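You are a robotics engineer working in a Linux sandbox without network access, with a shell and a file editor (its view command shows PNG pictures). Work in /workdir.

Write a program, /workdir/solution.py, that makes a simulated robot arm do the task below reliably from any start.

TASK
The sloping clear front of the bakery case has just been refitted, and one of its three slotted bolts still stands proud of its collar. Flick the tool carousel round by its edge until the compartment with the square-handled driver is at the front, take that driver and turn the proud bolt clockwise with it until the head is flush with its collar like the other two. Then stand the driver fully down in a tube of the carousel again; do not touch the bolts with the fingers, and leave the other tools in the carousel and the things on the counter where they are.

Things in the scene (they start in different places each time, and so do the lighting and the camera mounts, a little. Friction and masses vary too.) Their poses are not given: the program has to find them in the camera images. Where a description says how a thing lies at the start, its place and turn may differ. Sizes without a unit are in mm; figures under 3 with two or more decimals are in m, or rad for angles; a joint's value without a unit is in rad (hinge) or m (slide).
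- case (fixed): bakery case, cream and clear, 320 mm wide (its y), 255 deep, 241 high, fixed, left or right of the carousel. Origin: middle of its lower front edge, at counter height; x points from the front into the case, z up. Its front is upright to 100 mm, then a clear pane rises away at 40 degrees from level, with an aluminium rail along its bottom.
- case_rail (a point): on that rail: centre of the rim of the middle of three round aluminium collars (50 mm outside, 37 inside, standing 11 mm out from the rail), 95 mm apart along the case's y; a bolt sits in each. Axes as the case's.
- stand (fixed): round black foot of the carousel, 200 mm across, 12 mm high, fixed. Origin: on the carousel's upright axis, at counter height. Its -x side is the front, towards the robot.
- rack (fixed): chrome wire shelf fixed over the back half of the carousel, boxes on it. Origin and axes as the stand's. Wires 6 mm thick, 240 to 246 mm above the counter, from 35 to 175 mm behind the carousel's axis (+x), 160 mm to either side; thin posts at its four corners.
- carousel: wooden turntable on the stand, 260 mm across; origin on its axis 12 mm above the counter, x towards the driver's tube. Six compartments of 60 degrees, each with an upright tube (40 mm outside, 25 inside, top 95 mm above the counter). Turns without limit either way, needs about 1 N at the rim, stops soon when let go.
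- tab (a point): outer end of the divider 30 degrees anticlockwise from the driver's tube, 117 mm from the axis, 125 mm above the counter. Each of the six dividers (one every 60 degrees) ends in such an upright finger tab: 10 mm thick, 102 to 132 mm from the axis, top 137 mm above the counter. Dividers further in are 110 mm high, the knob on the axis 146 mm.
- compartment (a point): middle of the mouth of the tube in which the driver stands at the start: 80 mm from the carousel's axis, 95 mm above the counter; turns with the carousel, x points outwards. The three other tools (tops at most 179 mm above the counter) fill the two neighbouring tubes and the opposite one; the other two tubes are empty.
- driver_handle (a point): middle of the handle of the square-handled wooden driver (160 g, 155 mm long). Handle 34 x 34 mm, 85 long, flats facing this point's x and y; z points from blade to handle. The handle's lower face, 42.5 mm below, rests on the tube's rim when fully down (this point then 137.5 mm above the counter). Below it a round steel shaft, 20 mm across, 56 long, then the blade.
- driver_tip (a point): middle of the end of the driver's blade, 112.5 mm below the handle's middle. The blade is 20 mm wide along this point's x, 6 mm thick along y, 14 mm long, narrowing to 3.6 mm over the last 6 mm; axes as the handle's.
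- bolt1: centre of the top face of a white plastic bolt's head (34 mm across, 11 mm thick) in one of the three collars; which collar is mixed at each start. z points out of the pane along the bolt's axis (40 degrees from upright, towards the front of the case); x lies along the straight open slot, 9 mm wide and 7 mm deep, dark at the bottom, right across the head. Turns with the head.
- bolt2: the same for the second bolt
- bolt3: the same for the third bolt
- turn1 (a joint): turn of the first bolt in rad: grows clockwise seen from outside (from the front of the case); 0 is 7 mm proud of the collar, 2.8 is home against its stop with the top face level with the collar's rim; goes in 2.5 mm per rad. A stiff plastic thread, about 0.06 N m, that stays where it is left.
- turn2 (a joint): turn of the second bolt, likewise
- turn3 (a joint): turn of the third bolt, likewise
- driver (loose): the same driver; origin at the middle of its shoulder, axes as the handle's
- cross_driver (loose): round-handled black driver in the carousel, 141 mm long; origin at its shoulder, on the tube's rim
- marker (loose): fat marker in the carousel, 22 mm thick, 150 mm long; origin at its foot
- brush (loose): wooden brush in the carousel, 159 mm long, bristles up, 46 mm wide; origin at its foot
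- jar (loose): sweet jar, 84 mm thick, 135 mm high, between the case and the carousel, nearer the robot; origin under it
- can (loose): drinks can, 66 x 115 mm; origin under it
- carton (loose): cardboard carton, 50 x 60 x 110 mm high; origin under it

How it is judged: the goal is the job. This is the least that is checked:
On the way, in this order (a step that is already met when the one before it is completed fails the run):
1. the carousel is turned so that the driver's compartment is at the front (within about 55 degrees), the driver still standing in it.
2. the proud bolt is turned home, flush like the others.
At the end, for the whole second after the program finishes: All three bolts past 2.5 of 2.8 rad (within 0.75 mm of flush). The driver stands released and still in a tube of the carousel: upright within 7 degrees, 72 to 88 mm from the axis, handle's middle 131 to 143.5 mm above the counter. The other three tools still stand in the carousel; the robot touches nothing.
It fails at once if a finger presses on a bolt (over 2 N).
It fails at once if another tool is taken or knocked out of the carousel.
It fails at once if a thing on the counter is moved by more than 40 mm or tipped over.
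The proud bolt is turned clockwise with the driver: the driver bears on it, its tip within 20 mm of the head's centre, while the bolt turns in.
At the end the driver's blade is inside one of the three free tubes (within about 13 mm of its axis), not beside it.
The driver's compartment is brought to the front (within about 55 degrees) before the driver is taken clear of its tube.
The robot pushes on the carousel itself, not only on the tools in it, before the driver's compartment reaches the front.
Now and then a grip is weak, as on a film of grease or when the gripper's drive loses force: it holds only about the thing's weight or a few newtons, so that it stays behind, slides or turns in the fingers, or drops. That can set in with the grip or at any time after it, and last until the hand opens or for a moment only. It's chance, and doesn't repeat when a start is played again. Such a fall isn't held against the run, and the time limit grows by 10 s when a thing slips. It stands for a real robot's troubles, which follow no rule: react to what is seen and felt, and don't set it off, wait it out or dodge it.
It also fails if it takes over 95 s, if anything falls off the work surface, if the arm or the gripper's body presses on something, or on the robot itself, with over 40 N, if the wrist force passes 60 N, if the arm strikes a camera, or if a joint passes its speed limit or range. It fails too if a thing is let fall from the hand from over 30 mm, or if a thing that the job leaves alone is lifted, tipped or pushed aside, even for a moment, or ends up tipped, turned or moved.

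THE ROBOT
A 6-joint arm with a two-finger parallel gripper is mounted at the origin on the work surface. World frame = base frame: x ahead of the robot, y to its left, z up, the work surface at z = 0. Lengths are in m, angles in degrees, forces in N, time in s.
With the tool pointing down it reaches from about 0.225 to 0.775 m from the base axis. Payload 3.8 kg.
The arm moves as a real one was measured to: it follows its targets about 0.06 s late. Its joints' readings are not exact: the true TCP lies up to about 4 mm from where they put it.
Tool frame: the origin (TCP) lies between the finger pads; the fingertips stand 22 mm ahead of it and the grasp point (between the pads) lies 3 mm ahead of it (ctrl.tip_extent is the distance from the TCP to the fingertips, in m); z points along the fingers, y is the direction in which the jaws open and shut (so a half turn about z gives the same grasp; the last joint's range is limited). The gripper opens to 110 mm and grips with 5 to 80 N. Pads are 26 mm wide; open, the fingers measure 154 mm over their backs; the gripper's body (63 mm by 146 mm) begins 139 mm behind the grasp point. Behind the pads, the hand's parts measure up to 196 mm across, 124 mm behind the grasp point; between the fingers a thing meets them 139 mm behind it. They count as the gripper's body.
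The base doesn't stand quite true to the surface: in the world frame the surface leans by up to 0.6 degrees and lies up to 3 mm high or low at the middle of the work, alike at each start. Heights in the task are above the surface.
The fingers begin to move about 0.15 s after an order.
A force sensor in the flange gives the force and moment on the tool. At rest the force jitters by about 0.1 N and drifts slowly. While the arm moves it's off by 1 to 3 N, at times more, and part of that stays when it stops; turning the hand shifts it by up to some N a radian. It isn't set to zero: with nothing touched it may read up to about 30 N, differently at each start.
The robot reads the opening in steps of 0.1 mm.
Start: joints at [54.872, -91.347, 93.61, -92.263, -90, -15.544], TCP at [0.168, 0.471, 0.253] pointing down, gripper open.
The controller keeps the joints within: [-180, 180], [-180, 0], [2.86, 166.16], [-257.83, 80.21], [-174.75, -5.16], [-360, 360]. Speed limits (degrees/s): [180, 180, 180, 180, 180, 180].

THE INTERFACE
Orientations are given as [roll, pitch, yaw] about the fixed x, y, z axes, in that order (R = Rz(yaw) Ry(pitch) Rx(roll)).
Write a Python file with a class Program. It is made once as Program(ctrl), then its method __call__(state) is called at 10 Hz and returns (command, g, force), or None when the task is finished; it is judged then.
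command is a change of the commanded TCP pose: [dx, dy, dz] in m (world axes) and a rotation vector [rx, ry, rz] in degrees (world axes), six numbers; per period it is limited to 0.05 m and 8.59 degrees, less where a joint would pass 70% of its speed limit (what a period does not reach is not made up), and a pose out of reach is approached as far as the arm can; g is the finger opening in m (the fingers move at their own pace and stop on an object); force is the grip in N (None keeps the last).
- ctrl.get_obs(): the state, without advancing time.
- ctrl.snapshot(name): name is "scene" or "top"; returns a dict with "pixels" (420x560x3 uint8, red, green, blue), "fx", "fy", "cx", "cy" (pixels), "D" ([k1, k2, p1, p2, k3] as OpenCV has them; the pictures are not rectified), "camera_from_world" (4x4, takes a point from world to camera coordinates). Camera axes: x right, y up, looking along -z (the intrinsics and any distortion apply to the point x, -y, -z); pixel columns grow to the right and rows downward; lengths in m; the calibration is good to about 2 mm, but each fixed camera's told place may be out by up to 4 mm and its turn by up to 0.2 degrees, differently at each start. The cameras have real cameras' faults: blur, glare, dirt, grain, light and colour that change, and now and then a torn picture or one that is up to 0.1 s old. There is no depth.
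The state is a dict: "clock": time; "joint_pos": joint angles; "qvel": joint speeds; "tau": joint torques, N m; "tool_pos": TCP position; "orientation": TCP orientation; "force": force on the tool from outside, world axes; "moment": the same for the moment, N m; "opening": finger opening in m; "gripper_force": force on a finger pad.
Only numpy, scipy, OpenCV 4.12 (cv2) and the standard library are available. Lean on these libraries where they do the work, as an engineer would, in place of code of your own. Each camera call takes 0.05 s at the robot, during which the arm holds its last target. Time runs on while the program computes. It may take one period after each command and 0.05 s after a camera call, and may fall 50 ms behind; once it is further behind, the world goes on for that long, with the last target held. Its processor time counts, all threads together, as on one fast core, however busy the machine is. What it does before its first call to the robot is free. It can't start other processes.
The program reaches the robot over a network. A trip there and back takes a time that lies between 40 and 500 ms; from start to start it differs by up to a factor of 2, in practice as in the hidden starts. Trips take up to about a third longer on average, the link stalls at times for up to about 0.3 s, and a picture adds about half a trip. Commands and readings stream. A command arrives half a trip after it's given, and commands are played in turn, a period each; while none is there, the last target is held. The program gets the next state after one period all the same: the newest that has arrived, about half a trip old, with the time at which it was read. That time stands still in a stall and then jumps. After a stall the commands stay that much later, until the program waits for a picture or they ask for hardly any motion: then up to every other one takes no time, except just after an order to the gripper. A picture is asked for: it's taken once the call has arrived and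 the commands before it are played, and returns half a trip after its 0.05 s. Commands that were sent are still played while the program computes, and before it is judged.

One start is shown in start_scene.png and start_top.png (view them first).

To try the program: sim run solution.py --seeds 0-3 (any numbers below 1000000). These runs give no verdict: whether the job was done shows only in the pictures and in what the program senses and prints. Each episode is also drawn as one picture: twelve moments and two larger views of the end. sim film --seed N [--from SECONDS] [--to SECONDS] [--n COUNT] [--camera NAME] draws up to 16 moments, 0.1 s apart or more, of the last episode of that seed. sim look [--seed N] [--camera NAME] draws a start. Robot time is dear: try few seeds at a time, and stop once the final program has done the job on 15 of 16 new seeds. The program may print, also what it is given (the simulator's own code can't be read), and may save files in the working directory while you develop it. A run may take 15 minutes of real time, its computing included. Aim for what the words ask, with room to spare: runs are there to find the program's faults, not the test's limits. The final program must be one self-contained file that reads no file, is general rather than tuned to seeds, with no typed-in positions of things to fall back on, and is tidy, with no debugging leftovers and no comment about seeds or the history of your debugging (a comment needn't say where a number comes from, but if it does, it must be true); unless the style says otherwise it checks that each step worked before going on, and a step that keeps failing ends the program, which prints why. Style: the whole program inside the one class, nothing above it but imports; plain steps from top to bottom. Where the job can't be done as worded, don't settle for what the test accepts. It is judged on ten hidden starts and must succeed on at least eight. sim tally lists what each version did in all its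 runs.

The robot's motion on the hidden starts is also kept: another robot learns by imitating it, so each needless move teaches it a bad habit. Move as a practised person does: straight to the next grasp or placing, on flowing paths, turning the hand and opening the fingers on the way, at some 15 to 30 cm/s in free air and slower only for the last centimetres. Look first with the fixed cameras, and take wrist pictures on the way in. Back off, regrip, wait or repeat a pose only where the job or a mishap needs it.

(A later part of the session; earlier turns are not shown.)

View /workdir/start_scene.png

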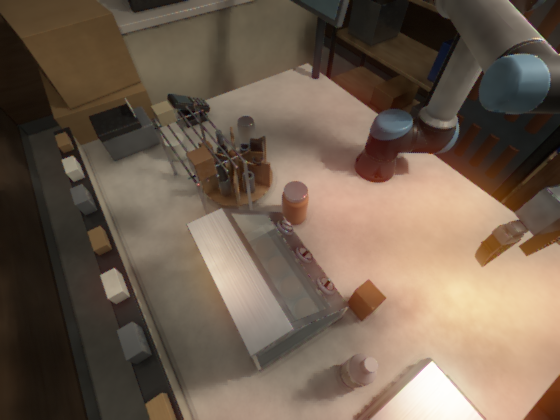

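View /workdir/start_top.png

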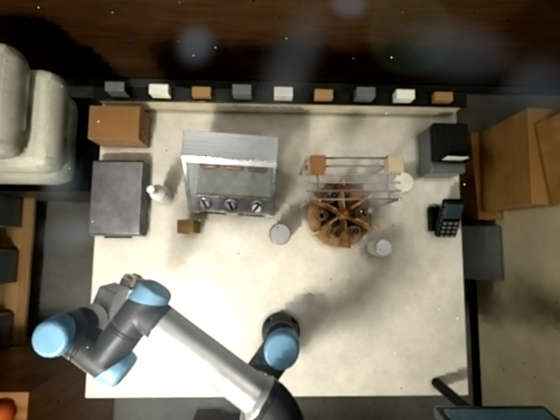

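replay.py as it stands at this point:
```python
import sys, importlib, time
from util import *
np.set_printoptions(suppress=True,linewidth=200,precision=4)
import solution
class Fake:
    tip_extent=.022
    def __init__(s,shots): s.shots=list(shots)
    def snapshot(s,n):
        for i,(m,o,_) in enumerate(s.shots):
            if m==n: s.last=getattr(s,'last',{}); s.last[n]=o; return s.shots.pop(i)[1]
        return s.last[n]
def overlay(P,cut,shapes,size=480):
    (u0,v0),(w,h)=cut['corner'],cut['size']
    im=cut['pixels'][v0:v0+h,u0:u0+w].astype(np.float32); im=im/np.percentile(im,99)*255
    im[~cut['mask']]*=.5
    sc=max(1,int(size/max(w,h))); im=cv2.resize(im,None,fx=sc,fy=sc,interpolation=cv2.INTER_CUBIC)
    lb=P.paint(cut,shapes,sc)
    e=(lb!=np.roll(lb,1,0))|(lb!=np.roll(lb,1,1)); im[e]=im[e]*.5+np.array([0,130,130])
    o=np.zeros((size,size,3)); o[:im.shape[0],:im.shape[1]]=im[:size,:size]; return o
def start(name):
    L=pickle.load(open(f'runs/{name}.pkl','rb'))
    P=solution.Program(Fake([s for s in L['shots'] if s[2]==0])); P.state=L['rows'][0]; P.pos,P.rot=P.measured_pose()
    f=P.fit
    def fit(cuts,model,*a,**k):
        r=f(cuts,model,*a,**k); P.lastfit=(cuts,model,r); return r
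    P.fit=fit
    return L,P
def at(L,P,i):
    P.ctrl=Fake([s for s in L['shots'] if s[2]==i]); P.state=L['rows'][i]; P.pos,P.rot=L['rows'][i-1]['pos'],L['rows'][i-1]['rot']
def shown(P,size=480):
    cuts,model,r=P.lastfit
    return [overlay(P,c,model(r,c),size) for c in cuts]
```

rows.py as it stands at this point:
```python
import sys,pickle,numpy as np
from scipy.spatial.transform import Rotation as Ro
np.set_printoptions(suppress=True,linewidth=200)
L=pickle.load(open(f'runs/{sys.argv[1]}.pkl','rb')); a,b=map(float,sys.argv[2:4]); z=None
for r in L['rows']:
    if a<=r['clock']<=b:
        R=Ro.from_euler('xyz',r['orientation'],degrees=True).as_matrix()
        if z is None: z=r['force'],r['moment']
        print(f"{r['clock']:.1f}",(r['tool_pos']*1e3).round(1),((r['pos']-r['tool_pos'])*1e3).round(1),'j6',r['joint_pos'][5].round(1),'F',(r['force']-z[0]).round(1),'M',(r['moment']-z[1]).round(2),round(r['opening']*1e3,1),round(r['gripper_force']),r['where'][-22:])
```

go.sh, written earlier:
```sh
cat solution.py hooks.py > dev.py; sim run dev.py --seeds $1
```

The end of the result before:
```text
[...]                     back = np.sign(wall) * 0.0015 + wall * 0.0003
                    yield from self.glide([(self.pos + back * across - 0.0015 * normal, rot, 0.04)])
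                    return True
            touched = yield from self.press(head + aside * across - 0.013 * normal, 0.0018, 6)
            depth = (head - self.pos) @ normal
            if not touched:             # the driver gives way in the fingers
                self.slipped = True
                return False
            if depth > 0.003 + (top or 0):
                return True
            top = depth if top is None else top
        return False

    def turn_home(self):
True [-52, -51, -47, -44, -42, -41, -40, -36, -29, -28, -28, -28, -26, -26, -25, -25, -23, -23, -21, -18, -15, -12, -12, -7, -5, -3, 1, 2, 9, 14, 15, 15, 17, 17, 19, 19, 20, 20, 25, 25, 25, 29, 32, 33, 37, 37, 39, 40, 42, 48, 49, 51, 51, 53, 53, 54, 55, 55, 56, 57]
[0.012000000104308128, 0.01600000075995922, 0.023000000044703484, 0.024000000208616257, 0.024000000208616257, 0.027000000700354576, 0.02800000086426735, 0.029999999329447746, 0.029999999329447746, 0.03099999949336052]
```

```bash
cd /workdir && sh go.sh 305-306; cat > inject.py <<'E'

# fault injection: blade direction misjudged, then a slip reported before the return
_Dev=Program
class Program(_Dev):
    def find_tip(s,*a):
        first=s.first_held is None
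        super().find_tip(*a)
        if first: s.crosswise=not s.crosswise
    def put_driver_back(s):
        s.slipped=True
        yield from super().put_driver_back()
E
cat solution.py hooks.py inject.py > inj.py; sim run inj.py --seeds 301
```

```text
seed 305: ran (35.95 s, 2.02 s of it while the program computed)
  peaks (forces smoothed over 0.04 s; joint_speed as a share of its limit): {'wrist_N': 13.24, 'joint_speed': 0.6}
  printed:
    0.0 find_carousel 1.13s [ 0.5036 -0.1137] [350.1   0.9] 
    0.0 find_bolts 0.78s [0.559 0.238 0.134] 0.3307
    10.3 check_carousel 0.49s [180.9   0.9] [178.5   0.9] [ 0.0011 -0.    ] -27.4831 True
    16.6 find_tip 0.95s [ 1.6  2.8 -2.4] [  5.  109.2] 0.5 cross False False open 33.2
    25.4 find_tip 0.78s [-1.7  2.6  2.6] [  5.3 114.7] 2.3 cross False False open 33.1
    25.4 check_bolt 0.05s 2.8067
    34.3 check_carousel 0.20s [178.5   0.9] [178.4   0.9] [0.0027 0.0034] -23.9855 True
    Done: the bolt is flush and the driver stands in its tube.
    log k6218
seed 306: ran (36.05 s, 2.02 s of it while the program computed)
  peaks (forces smoothed over 0.04 s; joint_speed as a share of its limit): {'wrist_N': 16.55, 'joint_speed': 0.6}
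  printed:
    0.0 find_carousel 1.12s [ 0.4898 -0.1828] [346.9   4.6] 
    0.0 find_bolts 0.75s [0.4773 0.3344 0.134 ] 0.709
    10.3 check_carousel 0.37s [184.6   4.6] [183.7   4.6] [0.0012 0.0012] -34.139 True
    17.1 find_tip 0.78s [-2.2 -2.5 -1.8] [ -1.7 112.9] 0.5 cross False False open 32.8
    25.5 find_tip 0.71s [-4.3 -2.6  1.4] [  0.5 117.9] 0.3 cross False False open 32.6
    25.5 check_bolt 0.05s 2.8039
    34.3 check_carousel 0.39s [183.7   4.6] [184.1   4.6] [0.0025 0.0026] -28.033 True
    Done: the bolt is flush and the driver stands in its tube.
    log k9343
seed 305 drawn, picture: /workdir/pics/film_109_305.png
seed 306 drawn, picture: /workdir/pics/film_109_306.png
2 run
seed 301: ran (41.27 s, 3.27 s of it while the program computed)
  peaks (forces smoothed over 0.04 s; joint_speed as a share of its limit): {'wrist_N': 23.17, 'joint_speed': 0.6}
  printed:
    0.0 find_carousel 1.19s [ 0.5279 -0.211 ] [57.4  5. ] 
    0.0 find_bolts 0.77s [0.5188 0.1191 0.134 ] 0.2148
    7.1 check_carousel 0.55s [182.   5.] [181.3   5. ] [ 0.0001 -0.0009] -11.1301 True
    13.0 find_tip 0.51s [-1.4  0.8 -0.5] [  0.8 114.1] -0.9 cross False False open 32.2
    14.9 find_tip 0.38s [-3.7  0.2 -1.8] [  1.4 114.4] -0.5 cross True False open 32.2
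    20.8 find_tip 0.62s [-2.3 -0.7 -1.4] [  0.2 115.2] -1.2 cross False False open 32.2
    20.8 check_bolt 0.03s 0.2166
    28.9 find_tip 0.62s [-3.2  0.1  0.1] [ -2.5 117.5] 1.2 cross False False open 32.2
    28.9 check_bolt 0.04s 2.7686
    32.3 find_tip 0.59s [-2.5  1.5  0.3] [  2.6 116.1] -1.6 cross False True open 32.2
    39.6 check_carousel 0.19s [181.3   5. ] [181.2   5. ] [ 0.003  -0.0009] -19.8102 True
    Done: the bolt is flush and the driver stands in its tube.
    log k2149
seed 301 drawn, picture: /workdir/pics/film_110_301.png
1 run
```

```bash
cd /workdir && sim run solution.py --seeds 400-407 | grep -v drawn
```

```text
seed 400: ran (30.47 s, 2.12 s of it while the program computed)
  peaks (forces smoothed over 0.04 s; joint_speed as a share of its limit): {'wrist_N': 15.99, 'joint_speed': 0.53}
  printed:
    Done: the bolt is flush and the driver stands in its tube.
seed 401: ran (35.26 s, 1.92 s of it while the program computed)
  peaks (forces smoothed over 0.04 s; joint_speed as a share of its limit): {'wrist_N': 21.88, 'joint_speed': 0.6}
  printed:
    Done: the bolt is flush and the driver stands in its tube.
seed 402: ran (34.56 s, 1.82 s of it while the program computed)
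  peaks (forces smoothed over 0.04 s; joint_speed as a share of its limit): {'wrist_N': 15.75, 'joint_speed': 0.6}
  printed:
    Done: the bolt is flush and the driver stands in its tube.
seed 403: ran (30.8 s, 1.91 s of it while the program computed)
  peaks (forces smoothed over 0.04 s; joint_speed as a share of its limit): {'wrist_N': 19.76, 'joint_speed': 0.54}
  printed:
    Done: the bolt is flush and the driver stands in its tube.
seed 404: ran (33.57 s, 2.1 s of it while the program computed)
  peaks (forces smoothed over 0.04 s; joint_speed as a share of its limit): {'wrist_N': 18.85, 'joint_speed': 0.6}
  printed:
    Done: the bolt is flush and the driver stands in its tube.
seed 405: ran (36.71 s, 1.69 s of it while the program computed)
  peaks (forces smoothed over 0.04 s; joint_speed as a share of its limit): {'wrist_N': 18.54, 'joint_speed': 0.6}
  printed:
    Done: the bolt is flush and the driver stands in its tube.
seed 406: ran (33.45 s, 2.28 s of it while the program computed)
  peaks (forces smoothed over 0.04 s; joint_speed as a share of its limit): {'wrist_N': 17.03, 'joint_speed': 0.59}
  printed:
    Done: the bolt is flush and the driver stands in its tube.
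seed 407: ran (34.29 s, 2.05 s of it while the program computed)
  peaks (forces smoothed over 0.04 s; joint_speed as a share of its limit): {'wrist_N': 25.51, 'joint_speed': 0.59}
  printed:
    Done: the bolt is flush and the driver stands in its tube.
8 run
```

```bash
cd /workdir && sim run solution.py --seeds 408-415 | grep -v drawn; sim tally | tail -4; python - <<'E'
import cv2,numpy as np,glob,os
for name,S in (('t.png',range(400,408)),('t2.png',range(408,416))):
    T=[]
    for s in S:
        a=cv2.imread(max(glob.glob(f'pics/film_*_{s}.png'),key=os.path.getmtime))
        t=cv2.resize(a[735:1095,700:1060],(480,480),interpolation=cv2.INTER_CUBIC); cv2.putText(t,str(s),(5,20),0,.7,(0,255,255),2); T.append(t)
    cv2.imwrite(name,np.vstack([np.hstack(T[:4]),np.hstack(T[4:])]))
E
```

View /workdir/t.png

View /workdir/t2.png

```text
seed 408: ran (33.52 s, 2.37 s of it while the program computed)
  peaks (forces smoothed over 0.04 s; joint_speed as a share of its limit): {'wrist_N': 18.41, 'joint_speed': 0.6}
  printed:
    Done: the bolt is flush and the driver stands in its tube.
seed 409: ran (33.52 s, 1.89 s of it while the program computed)
  peaks (forces smoothed over 0.04 s; joint_speed as a share of its limit): {'wrist_N': 18.62, 'joint_speed': 0.6}
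  printed:
    Done: the bolt is flush and the driver stands in its tube.
seed 410: ran (30.71 s, 2.18 s of it while the program computed)
  peaks (forces smoothed over 0.04 s; joint_speed as a share of its limit): {'wrist_N': 16.8, 'joint_speed': 0.61}
  printed:
    Done: the bolt is flush and the driver stands in its tube.
seed 411: ran (10.16 s, 7.29 s of it while the program computed)
  peaks (forces smoothed over 0.04 s; joint_speed as a share of its limit): {'wrist_N': 0.03, 'joint_speed': 0.0}
  printed:
    Stopped: the carousel or the bolts cannot be made out
seed 412: ran (33.29 s, 1.83 s of it while the program computed)
  peaks (forces smoothed over 0.04 s; joint_speed as a share of its limit): {'wrist_N': 25.63, 'joint_speed': 0.6}
  printed:
    Done: the bolt is flush and the driver stands in its tube.
seed 413: ran (30.16 s, 2.3 s of it while the program computed)
  peaks (forces smoothed over 0.04 s; joint_speed as a share of its limit): {'wrist_N': 17.83, 'joint_speed': 0.6}
  printed:
    Done: the bolt is flush and the driver stands in its tube.
seed 414: ran (32.38 s, 1.68 s of it while the program computed)
  peaks (forces smoothed over 0.04 s; joint_speed as a share of its limit): {'wrist_N': 24.59, 'joint_speed': 0.59}
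  printed:
    Done: the bolt is flush and the driver stands in its tube.
seed 415: ran (79.74 s, 3.07 s of it while the program computed)
  peaks (forces smoothed over 0.04 s; joint_speed as a share of its limit): {'wrist_N': 19.24, 'joint_speed': 0.54}
  printed:
    Stopped: the arm does not arrive where it is sent
8 run
version 14, dev.py: 3 runs, on seeds 303,305-306; peak wrist force 60 N, highest fall 0 mm, largest shift of a thing to be left alone 0 mm
version 15, dev.py: 2 runs, on seeds 305-306; peak wrist force 17 N, highest fall 0 mm, largest shift of a thing to be left alone 0 mm
version 16, inj.py: 1 runs, on seeds 301; peak wrist force 23 N, highest fall 0 mm, largest shift of a thing to be left alone 0 mm
version 17, solution.py as it stands: 16 runs, on seeds 400-415; peak wrist force 26 N, highest fall 0 mm, largest shift of a thing to be left alone 0 mm
Traceback (most recent call last):
  File "<stdin>", line 5, in <module>
ValueError: max() iterable argument is empty
```

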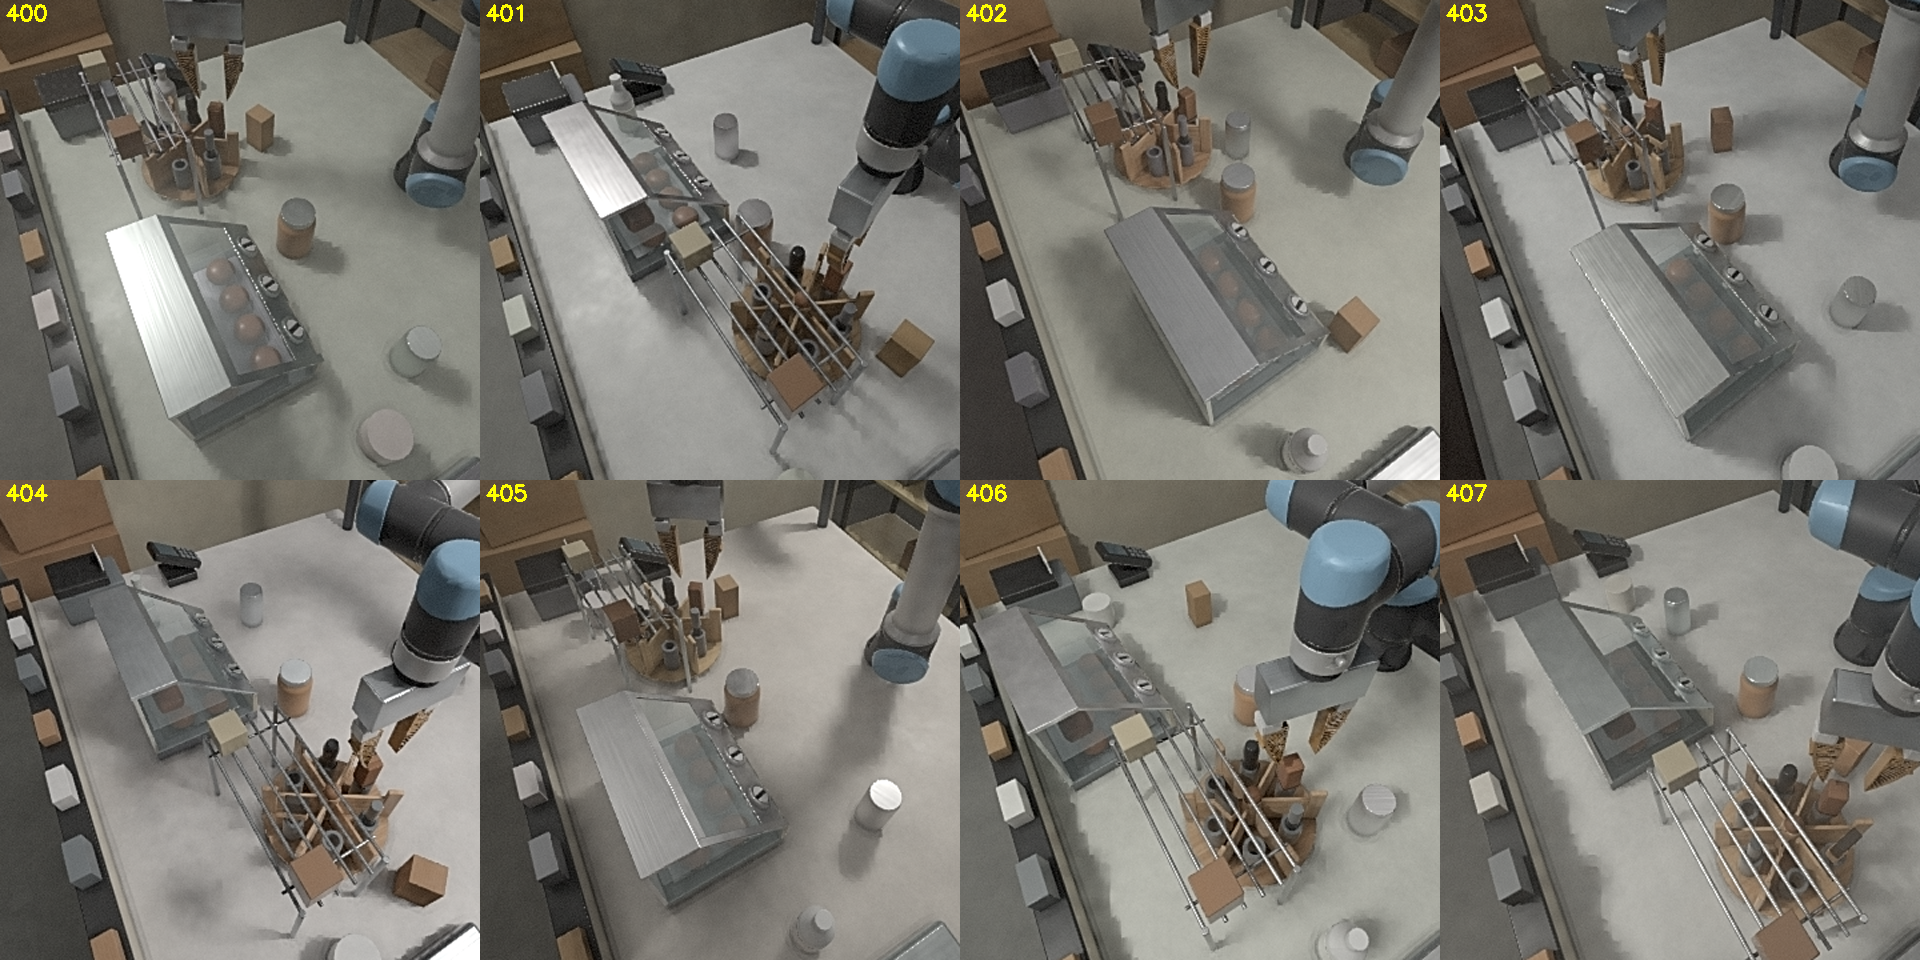

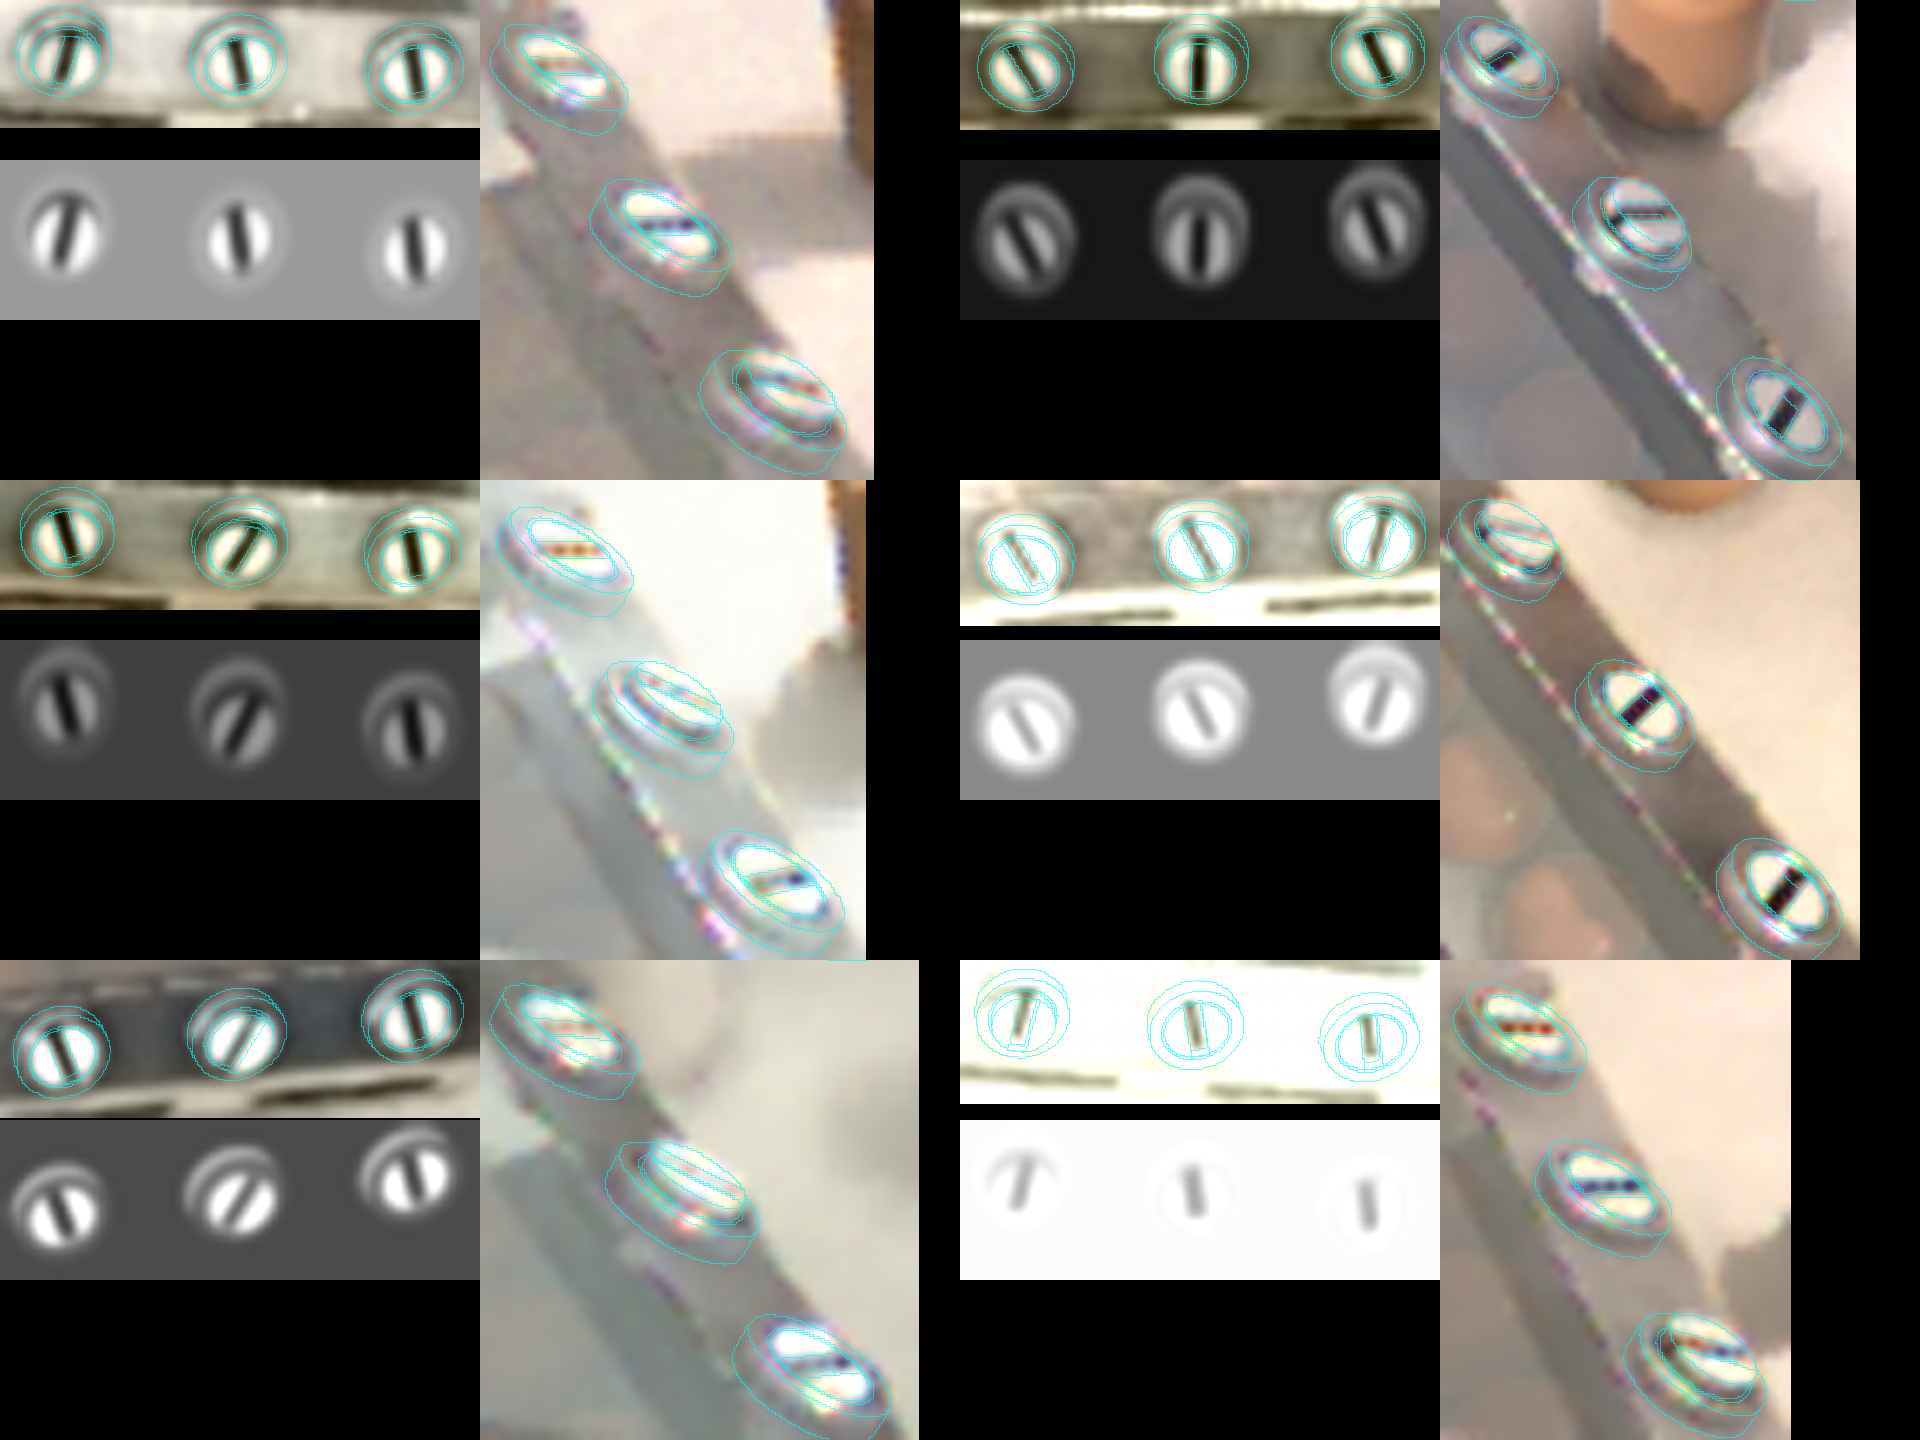

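```bash
cd /workdir && ls -t pics | head -12; sim film --seed 415 --from 6 --to 51 --n 16
```

```text
film_126_415.png
film_126_414.png
film_126_413.png
film_126_412.png
film_126_410.png
film_126_409.png
film_126_408.png
film_118_407.png
film_118_406.png
film_118_405.png
film_118_404.png
film_118_403.png
picture: /workdir/pics/part_4_415.png
```

View /workdir/pics/film_126_415.png

View /workdir/pics/part_4_415.png

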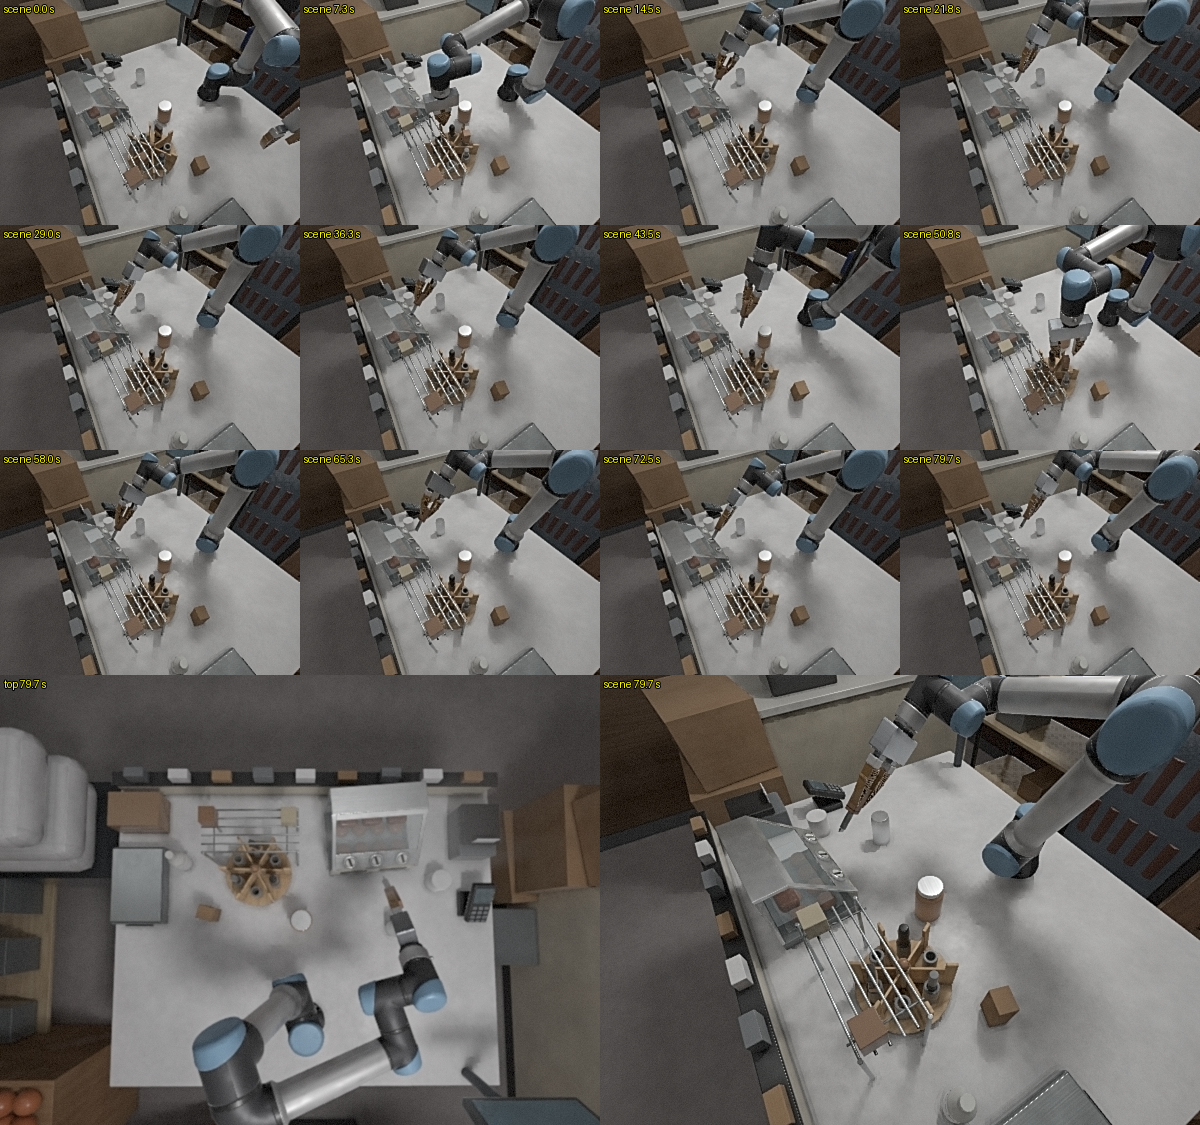

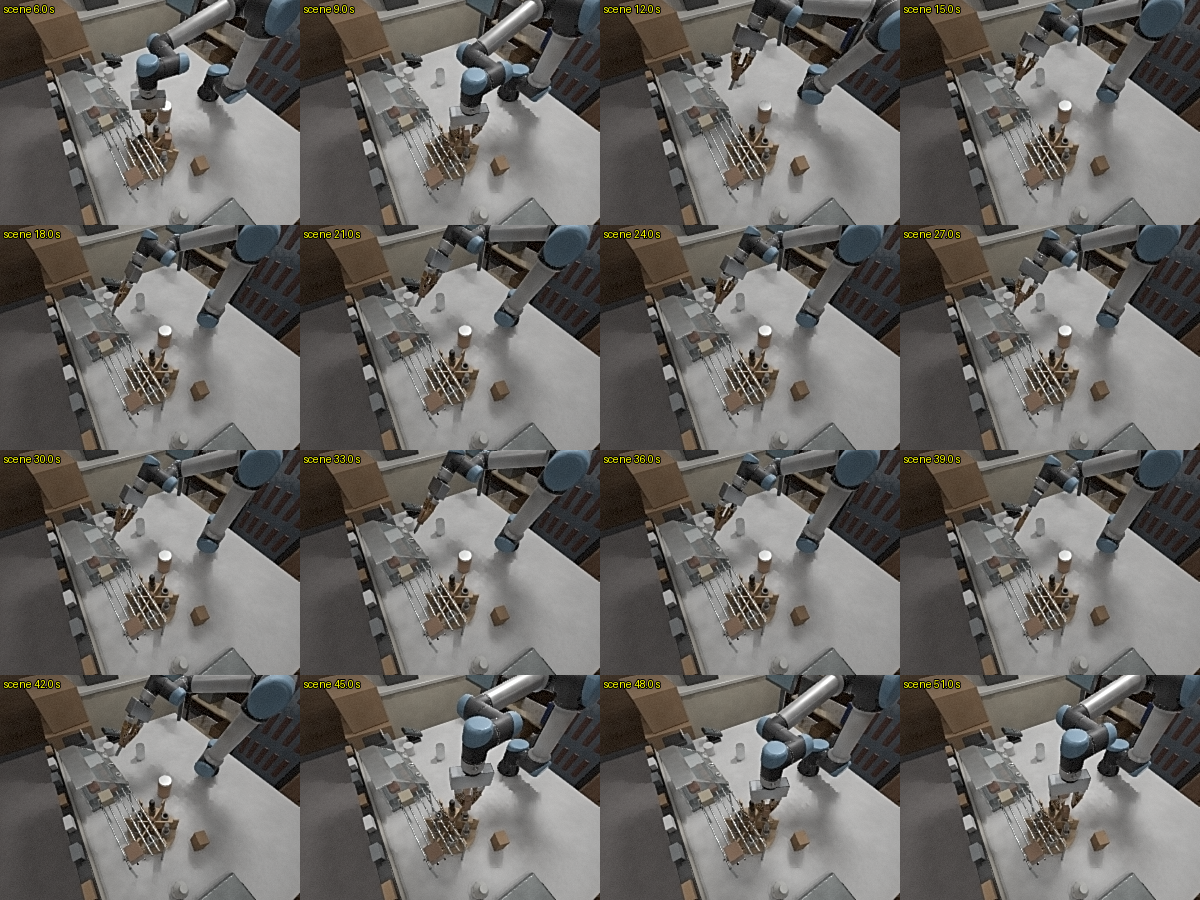

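```bash
cd /workdir && cat solution.py hooks.py > dev.py; sim run dev.py --seeds 411,415
```

```text
seed 411: stopped at 0.52 s: the program stopped with an error, or used up its computing time (0.52 s)
  peaks (forces smoothed over 0.04 s; joint_speed as a share of its limit): {'wrist_N': 0.02, 'joint_speed': 0.0}
  printed:
    Traceback (most recent call last):
      File "/workdir/dev.py", line 862, in __call__
        try: r=super().__call__(st)
               ~~~~~~~~~~~~~~~~^^^^
      File "/workdir/dev.py", line 44, in __call__
        command = next(self.steps, None)
      File "/workdir/dev.py", line 55, in job
        self.survey()
        ~~~~~~~~~~~^^
      File "/workdir/dev.py", line 76, in survey
        if self.find_carousel(self.first_views) and self.find_bolts(self.first_views):
           ~~~~~~~~~~~~~~~~~~^^^^^^^^^^^^^^^^^^
      File "/workdir/dev.py", line 875, in g
        t=time.process_time(); r=f(s,*a,**k); s.note(name,f'{time.process_time()-t:.2f}s',*show(s,r,before))
                                                                                           ~~~~^^^^^^^^^^^^
      File "/workdir/dev.py", line 878, in <lambda>
        wrap('find_carousel',lambda s,r,b:[s.wheel[:2],np.degrees(s.wheel[2:]).round(1),(np.array(s.costs)-min(s.costs)).round(3) if hasattr(s,'costs') else ''])
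                                           ^^^^^^^
    AttributeError: 'Program' object has no attribute 'wheel'
    log k4629
seed 415: ran (79.62 s, 2.62 s of it while the program computed)
  peaks (forces smoothed over 0.04 s; joint_speed as a share of its limit): {'wrist_N': 41.91, 'joint_speed': 0.54}
  printed:
    0.0 find_carousel 0.90s [0.5747 0.179 ] [34.3  0.7] 
    0.0 find_bolts 0.50s [ 0.6023 -0.2597  0.134 ] 0.1782
    6.2 check_carousel 0.43s [177.7   0.7] [178.6   0.7] [0.001  0.0012] -20.2007 True
    12.4 find_tip 0.35s [ 2.3 -0.9  1.3] [ -0.6 115.3] -1.8 cross False False open 31.9
    20.4 find_tip 0.56s [ 2.3 -2.5 -1.1] [ -5.4 113.8] -0.0 cross False False open 31.9
    20.4 check_bolt 0.02s -0.0245
    30.9 find_tip 0.30s [ 1.8 -1.8  0.1] [ -6.2 114.1] 0.3 cross False False open 31.9
    30.9 check_bolt 0.02s -0.0803
    41.2 find_tip 0.50s [ 0.5 -1.7  1.6] [ -6.8 116.2] 0.6 cross False False open 31.9
    41.2 check_bolt 0.04s -0.0473
    49.6 check_carousel 0.31s [178.6   0.7] [178.7   0.7] [-0.0014  0.0038] -13.8013 True
    54.9 find_tip 0.53s [ 2.4 -1.  -0. ] [ -4.6 113.8] -0.0 cross False False open 31.9
    64.5 find_tip 0.60s [ 1.3 -1.8  1.1] [ -9.9 115.5] 1.8 cross False False open 31.7
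    64.5 check_bolt 0.04s -0.0545
    Stopped: the arm does not arrive where it is sent
    log k7449
seed 415 drawn, picture: /workdir/pics/film_128_415.png
2 run
```

```bash
cd /workdir && cat > r12.py <<'E'
from replay import *
L,P=start('k7449'); P.survey(); out=[]
c,m,r=P.lastfit; print(r,P.rail_shifts); out+=shown(P,480)
for e in [e for e in L['ev'] if e[0]=='check_bolt'][:1]:
    at(L,P,e[1]); P.check_bolt(P.look(1)); c,m,r=P.lastfit; print(r)
    for x in c: print(np.round([P.misfit([x],m,[t]) for t in np.linspace(0,2.8,15)],2))
    out+=shown(P,480)+[overlay(P,x,[(0,m(r,x)[0][1])],480) for x in c]
L,P=start('k4629'); v=P.look(2); print(P.find_carousel(v),P.doubts); out+=shown(P,480)
save('t.png',grid(out,4)); save('t2.png',np.hstack([x['pixels'] for x in v]))
E
python r12.py; python rows.py k7449 72 80 | awk 'NR%3==0'
```

View /workdir/t.png

View /workdir/t2.png

```text
[ 0.6023 -0.2597  0.134   0.0807  2.8     0.1782  2.8   ] [array([ 0.2916, -0.3582]), array([-0.2393, -0.2541])]
[-0.0245]
[-0.09 -0.05 -0.03 -0.01 -0.04 -0.06 -0.06 -0.05 -0.02 -0.03 -0.02 -0.05 -0.1  -0.14 -0.18]
[-0.28 -0.25 -0.18 -0.12 -0.08 -0.07 -0.06 -0.06 -0.06 -0.06 -0.09 -0.13 -0.1  -0.11 -0.16]
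72.2 [ 521.1 -259.2  216.4] [ 1.1  2.3 -0.2] j6 339.1 F [-0.2 -0.4  0.9] M [-0.17 -0.06 -0.1 ] 31.7 70 drive_bolt/turn_home
72.5 [ 522.4 -257.3  217.7] [ 1.9  1.8 -0. ] j6 357.1 F [10.7  2.4 -4. ] M [-0.16 -0.98  0.  ] 31.7 70 drive_bolt/turn_home
72.8 [ 482.5 -275.3  217.6] [43.1 20.5  0.7] j6 359.5 F [ 10.5   0.5 -11.3] M [-0.22  0.56  0.23] 31.7 70 drive_bolt/turn_home
73.2 [ 459.3 -283.9  218.1] [66.3 28.9 -0. ] j6 359.5 F [ 10.9   2.5 -11.2] M [-0.24  0.46  0.3 ] 31.7 70 drive_bolt/turn_home
73.5 [ 452.  -286.3  217.5] [70.2 30.8  3.6] j6 352.5 F [ 11.6   1.1 -10.9] M [-0.29  0.46  0.27] 31.7 70 drive_bolt/glide
73.8 [ 444.8 -286.8  225.7] [53.  29.3 24.6] j6 350.1 F [ 12.2   1.7 -12.7] M [-0.22  0.39  0.27] 31.7 70 drive_bolt/glide
74.0 [ 418.3 -289.2  257.8] [65.2 30.6  9.7] j6 344.5 F [ 10.2   1.9 -11.5] M [-0.19  0.47  0.31] 31.7 70 drive_bolt/glide
74.3 [ 410.3 -289.8  267.3] [73.2 31.2  0.2] j6 342.8 F [ 11.3   2.1 -12. ] M [-0.25  0.42  0.26] 31.7 70 drive_bolt/settle
74.7 [ 410.3 -289.7  267.2] [73.1 31.1  0.3] j6 342.8 F [ 11.3   1.7 -11.4] M [-0.24  0.43  0.27] 31.7 70 drive_bolt/settle
75.0 [ 410.3 -289.7  267.2] [73.1 31.1  0.3] j6 342.8 F [ 11.7   1.5 -12. ] M [-0.24  0.42  0.27] 31.7 70 drive_bolt/settle
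75.2 [ 410.3 -289.7  267.2] [73.1 31.1  0.3] j6 342.8 F [ 11.3   1.7 -11.6] M [-0.24  0.43  0.26] 31.7 70 drive_bolt/settle
75.5 [ 411.7 -289.1  267.2] [12.4  5.3  0.1] j6 343.3 F [ 10.3   1.  -12.3] M [-0.3   0.54  0.21] 31.7 70 rive_bolt/settle/glide
75.8 [ 431.2 -280.9  267.2] [20.5  8.8  0.1] j6 350.3 F [ 11.    3.1 -11. ] M [-0.17  0.43  0.24] 31.7 70 rive_bolt/settle/glide
76.2 [ 456.7 -269.8  267.4] [20.6  8.6  0.1] j6 359.4 F [ 14.3   1.8 -11.2] M [0.1  0.13 0.33] 31.7 70 rive_bolt/settle/glide
76.5 [ 457.6 -268.4  267.4] [25.9  9.8  0.1] j6 359.5 F [ 11.2   2.1 -11.7] M [-0.08  0.43  0.27] 31.7 70 drive_bolt/settle
76.8 [ 457.5 -268.3  267.4] [26.   9.7  0.1] j6 359.5 F [ 11.2   2.3 -11.8] M [-0.08  0.41  0.28] 31.7 70 drive_bolt/settle
77.0 [ 457.5 -268.3  267.4] [26.   9.7  0. ] j6 359.5 F [ 11.4   1.8 -11.9] M [-0.08  0.42  0.28] 31.7 70 drive_bolt/settle
77.3 [ 457.5 -268.3  267.4] [26.   9.7  0.1] j6 359.5 F [ 11.4   2.  -12. ] M [-0.08  0.41  0.28] 31.7 70 drive_bolt/settle
77.7 [ 457.5 -268.3  267.4] [ 1.8  0.7 -0. ] j6 359.5 F [ 11.5   2.1 -11.6] M [-0.07  0.41  0.29] 31.7 70 rive_bolt/settle/glide
78.0 [ 457.2 -268.4  267.4] [21.1  7.8  0.1] j6 359.5 F [ 11.5   2.  -11.8] M [-0.08  0.41  0.29] 31.7 70 rive_bolt/settle/glide
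78.2 [ 456.1 -268.7  267.5] [27.3 10.1  0. ] j6 359.5 F [ 11.5   1.6 -11.9] M [-0.09  0.44  0.29] 31.7 70 
Traceback (most recent call last):
  File "/workdir/r12.py", line 8, in <module>
    L,P=start('k4629'); v=P.look(2); print(P.find_carousel(v),P.doubts); out+=shown(P,480)
        ~~~~~^^^^^^^^^
  File "/workdir/replay.py", line 22, in start
    P=solution.Program(Fake([s for s in L['shots'] if s[2]==0])); P.state=L['rows'][0]; P.pos,P.rot=P.measured_pose()
                                                                          ~~~~~~~~~^^^
IndexError: list index out of range
```

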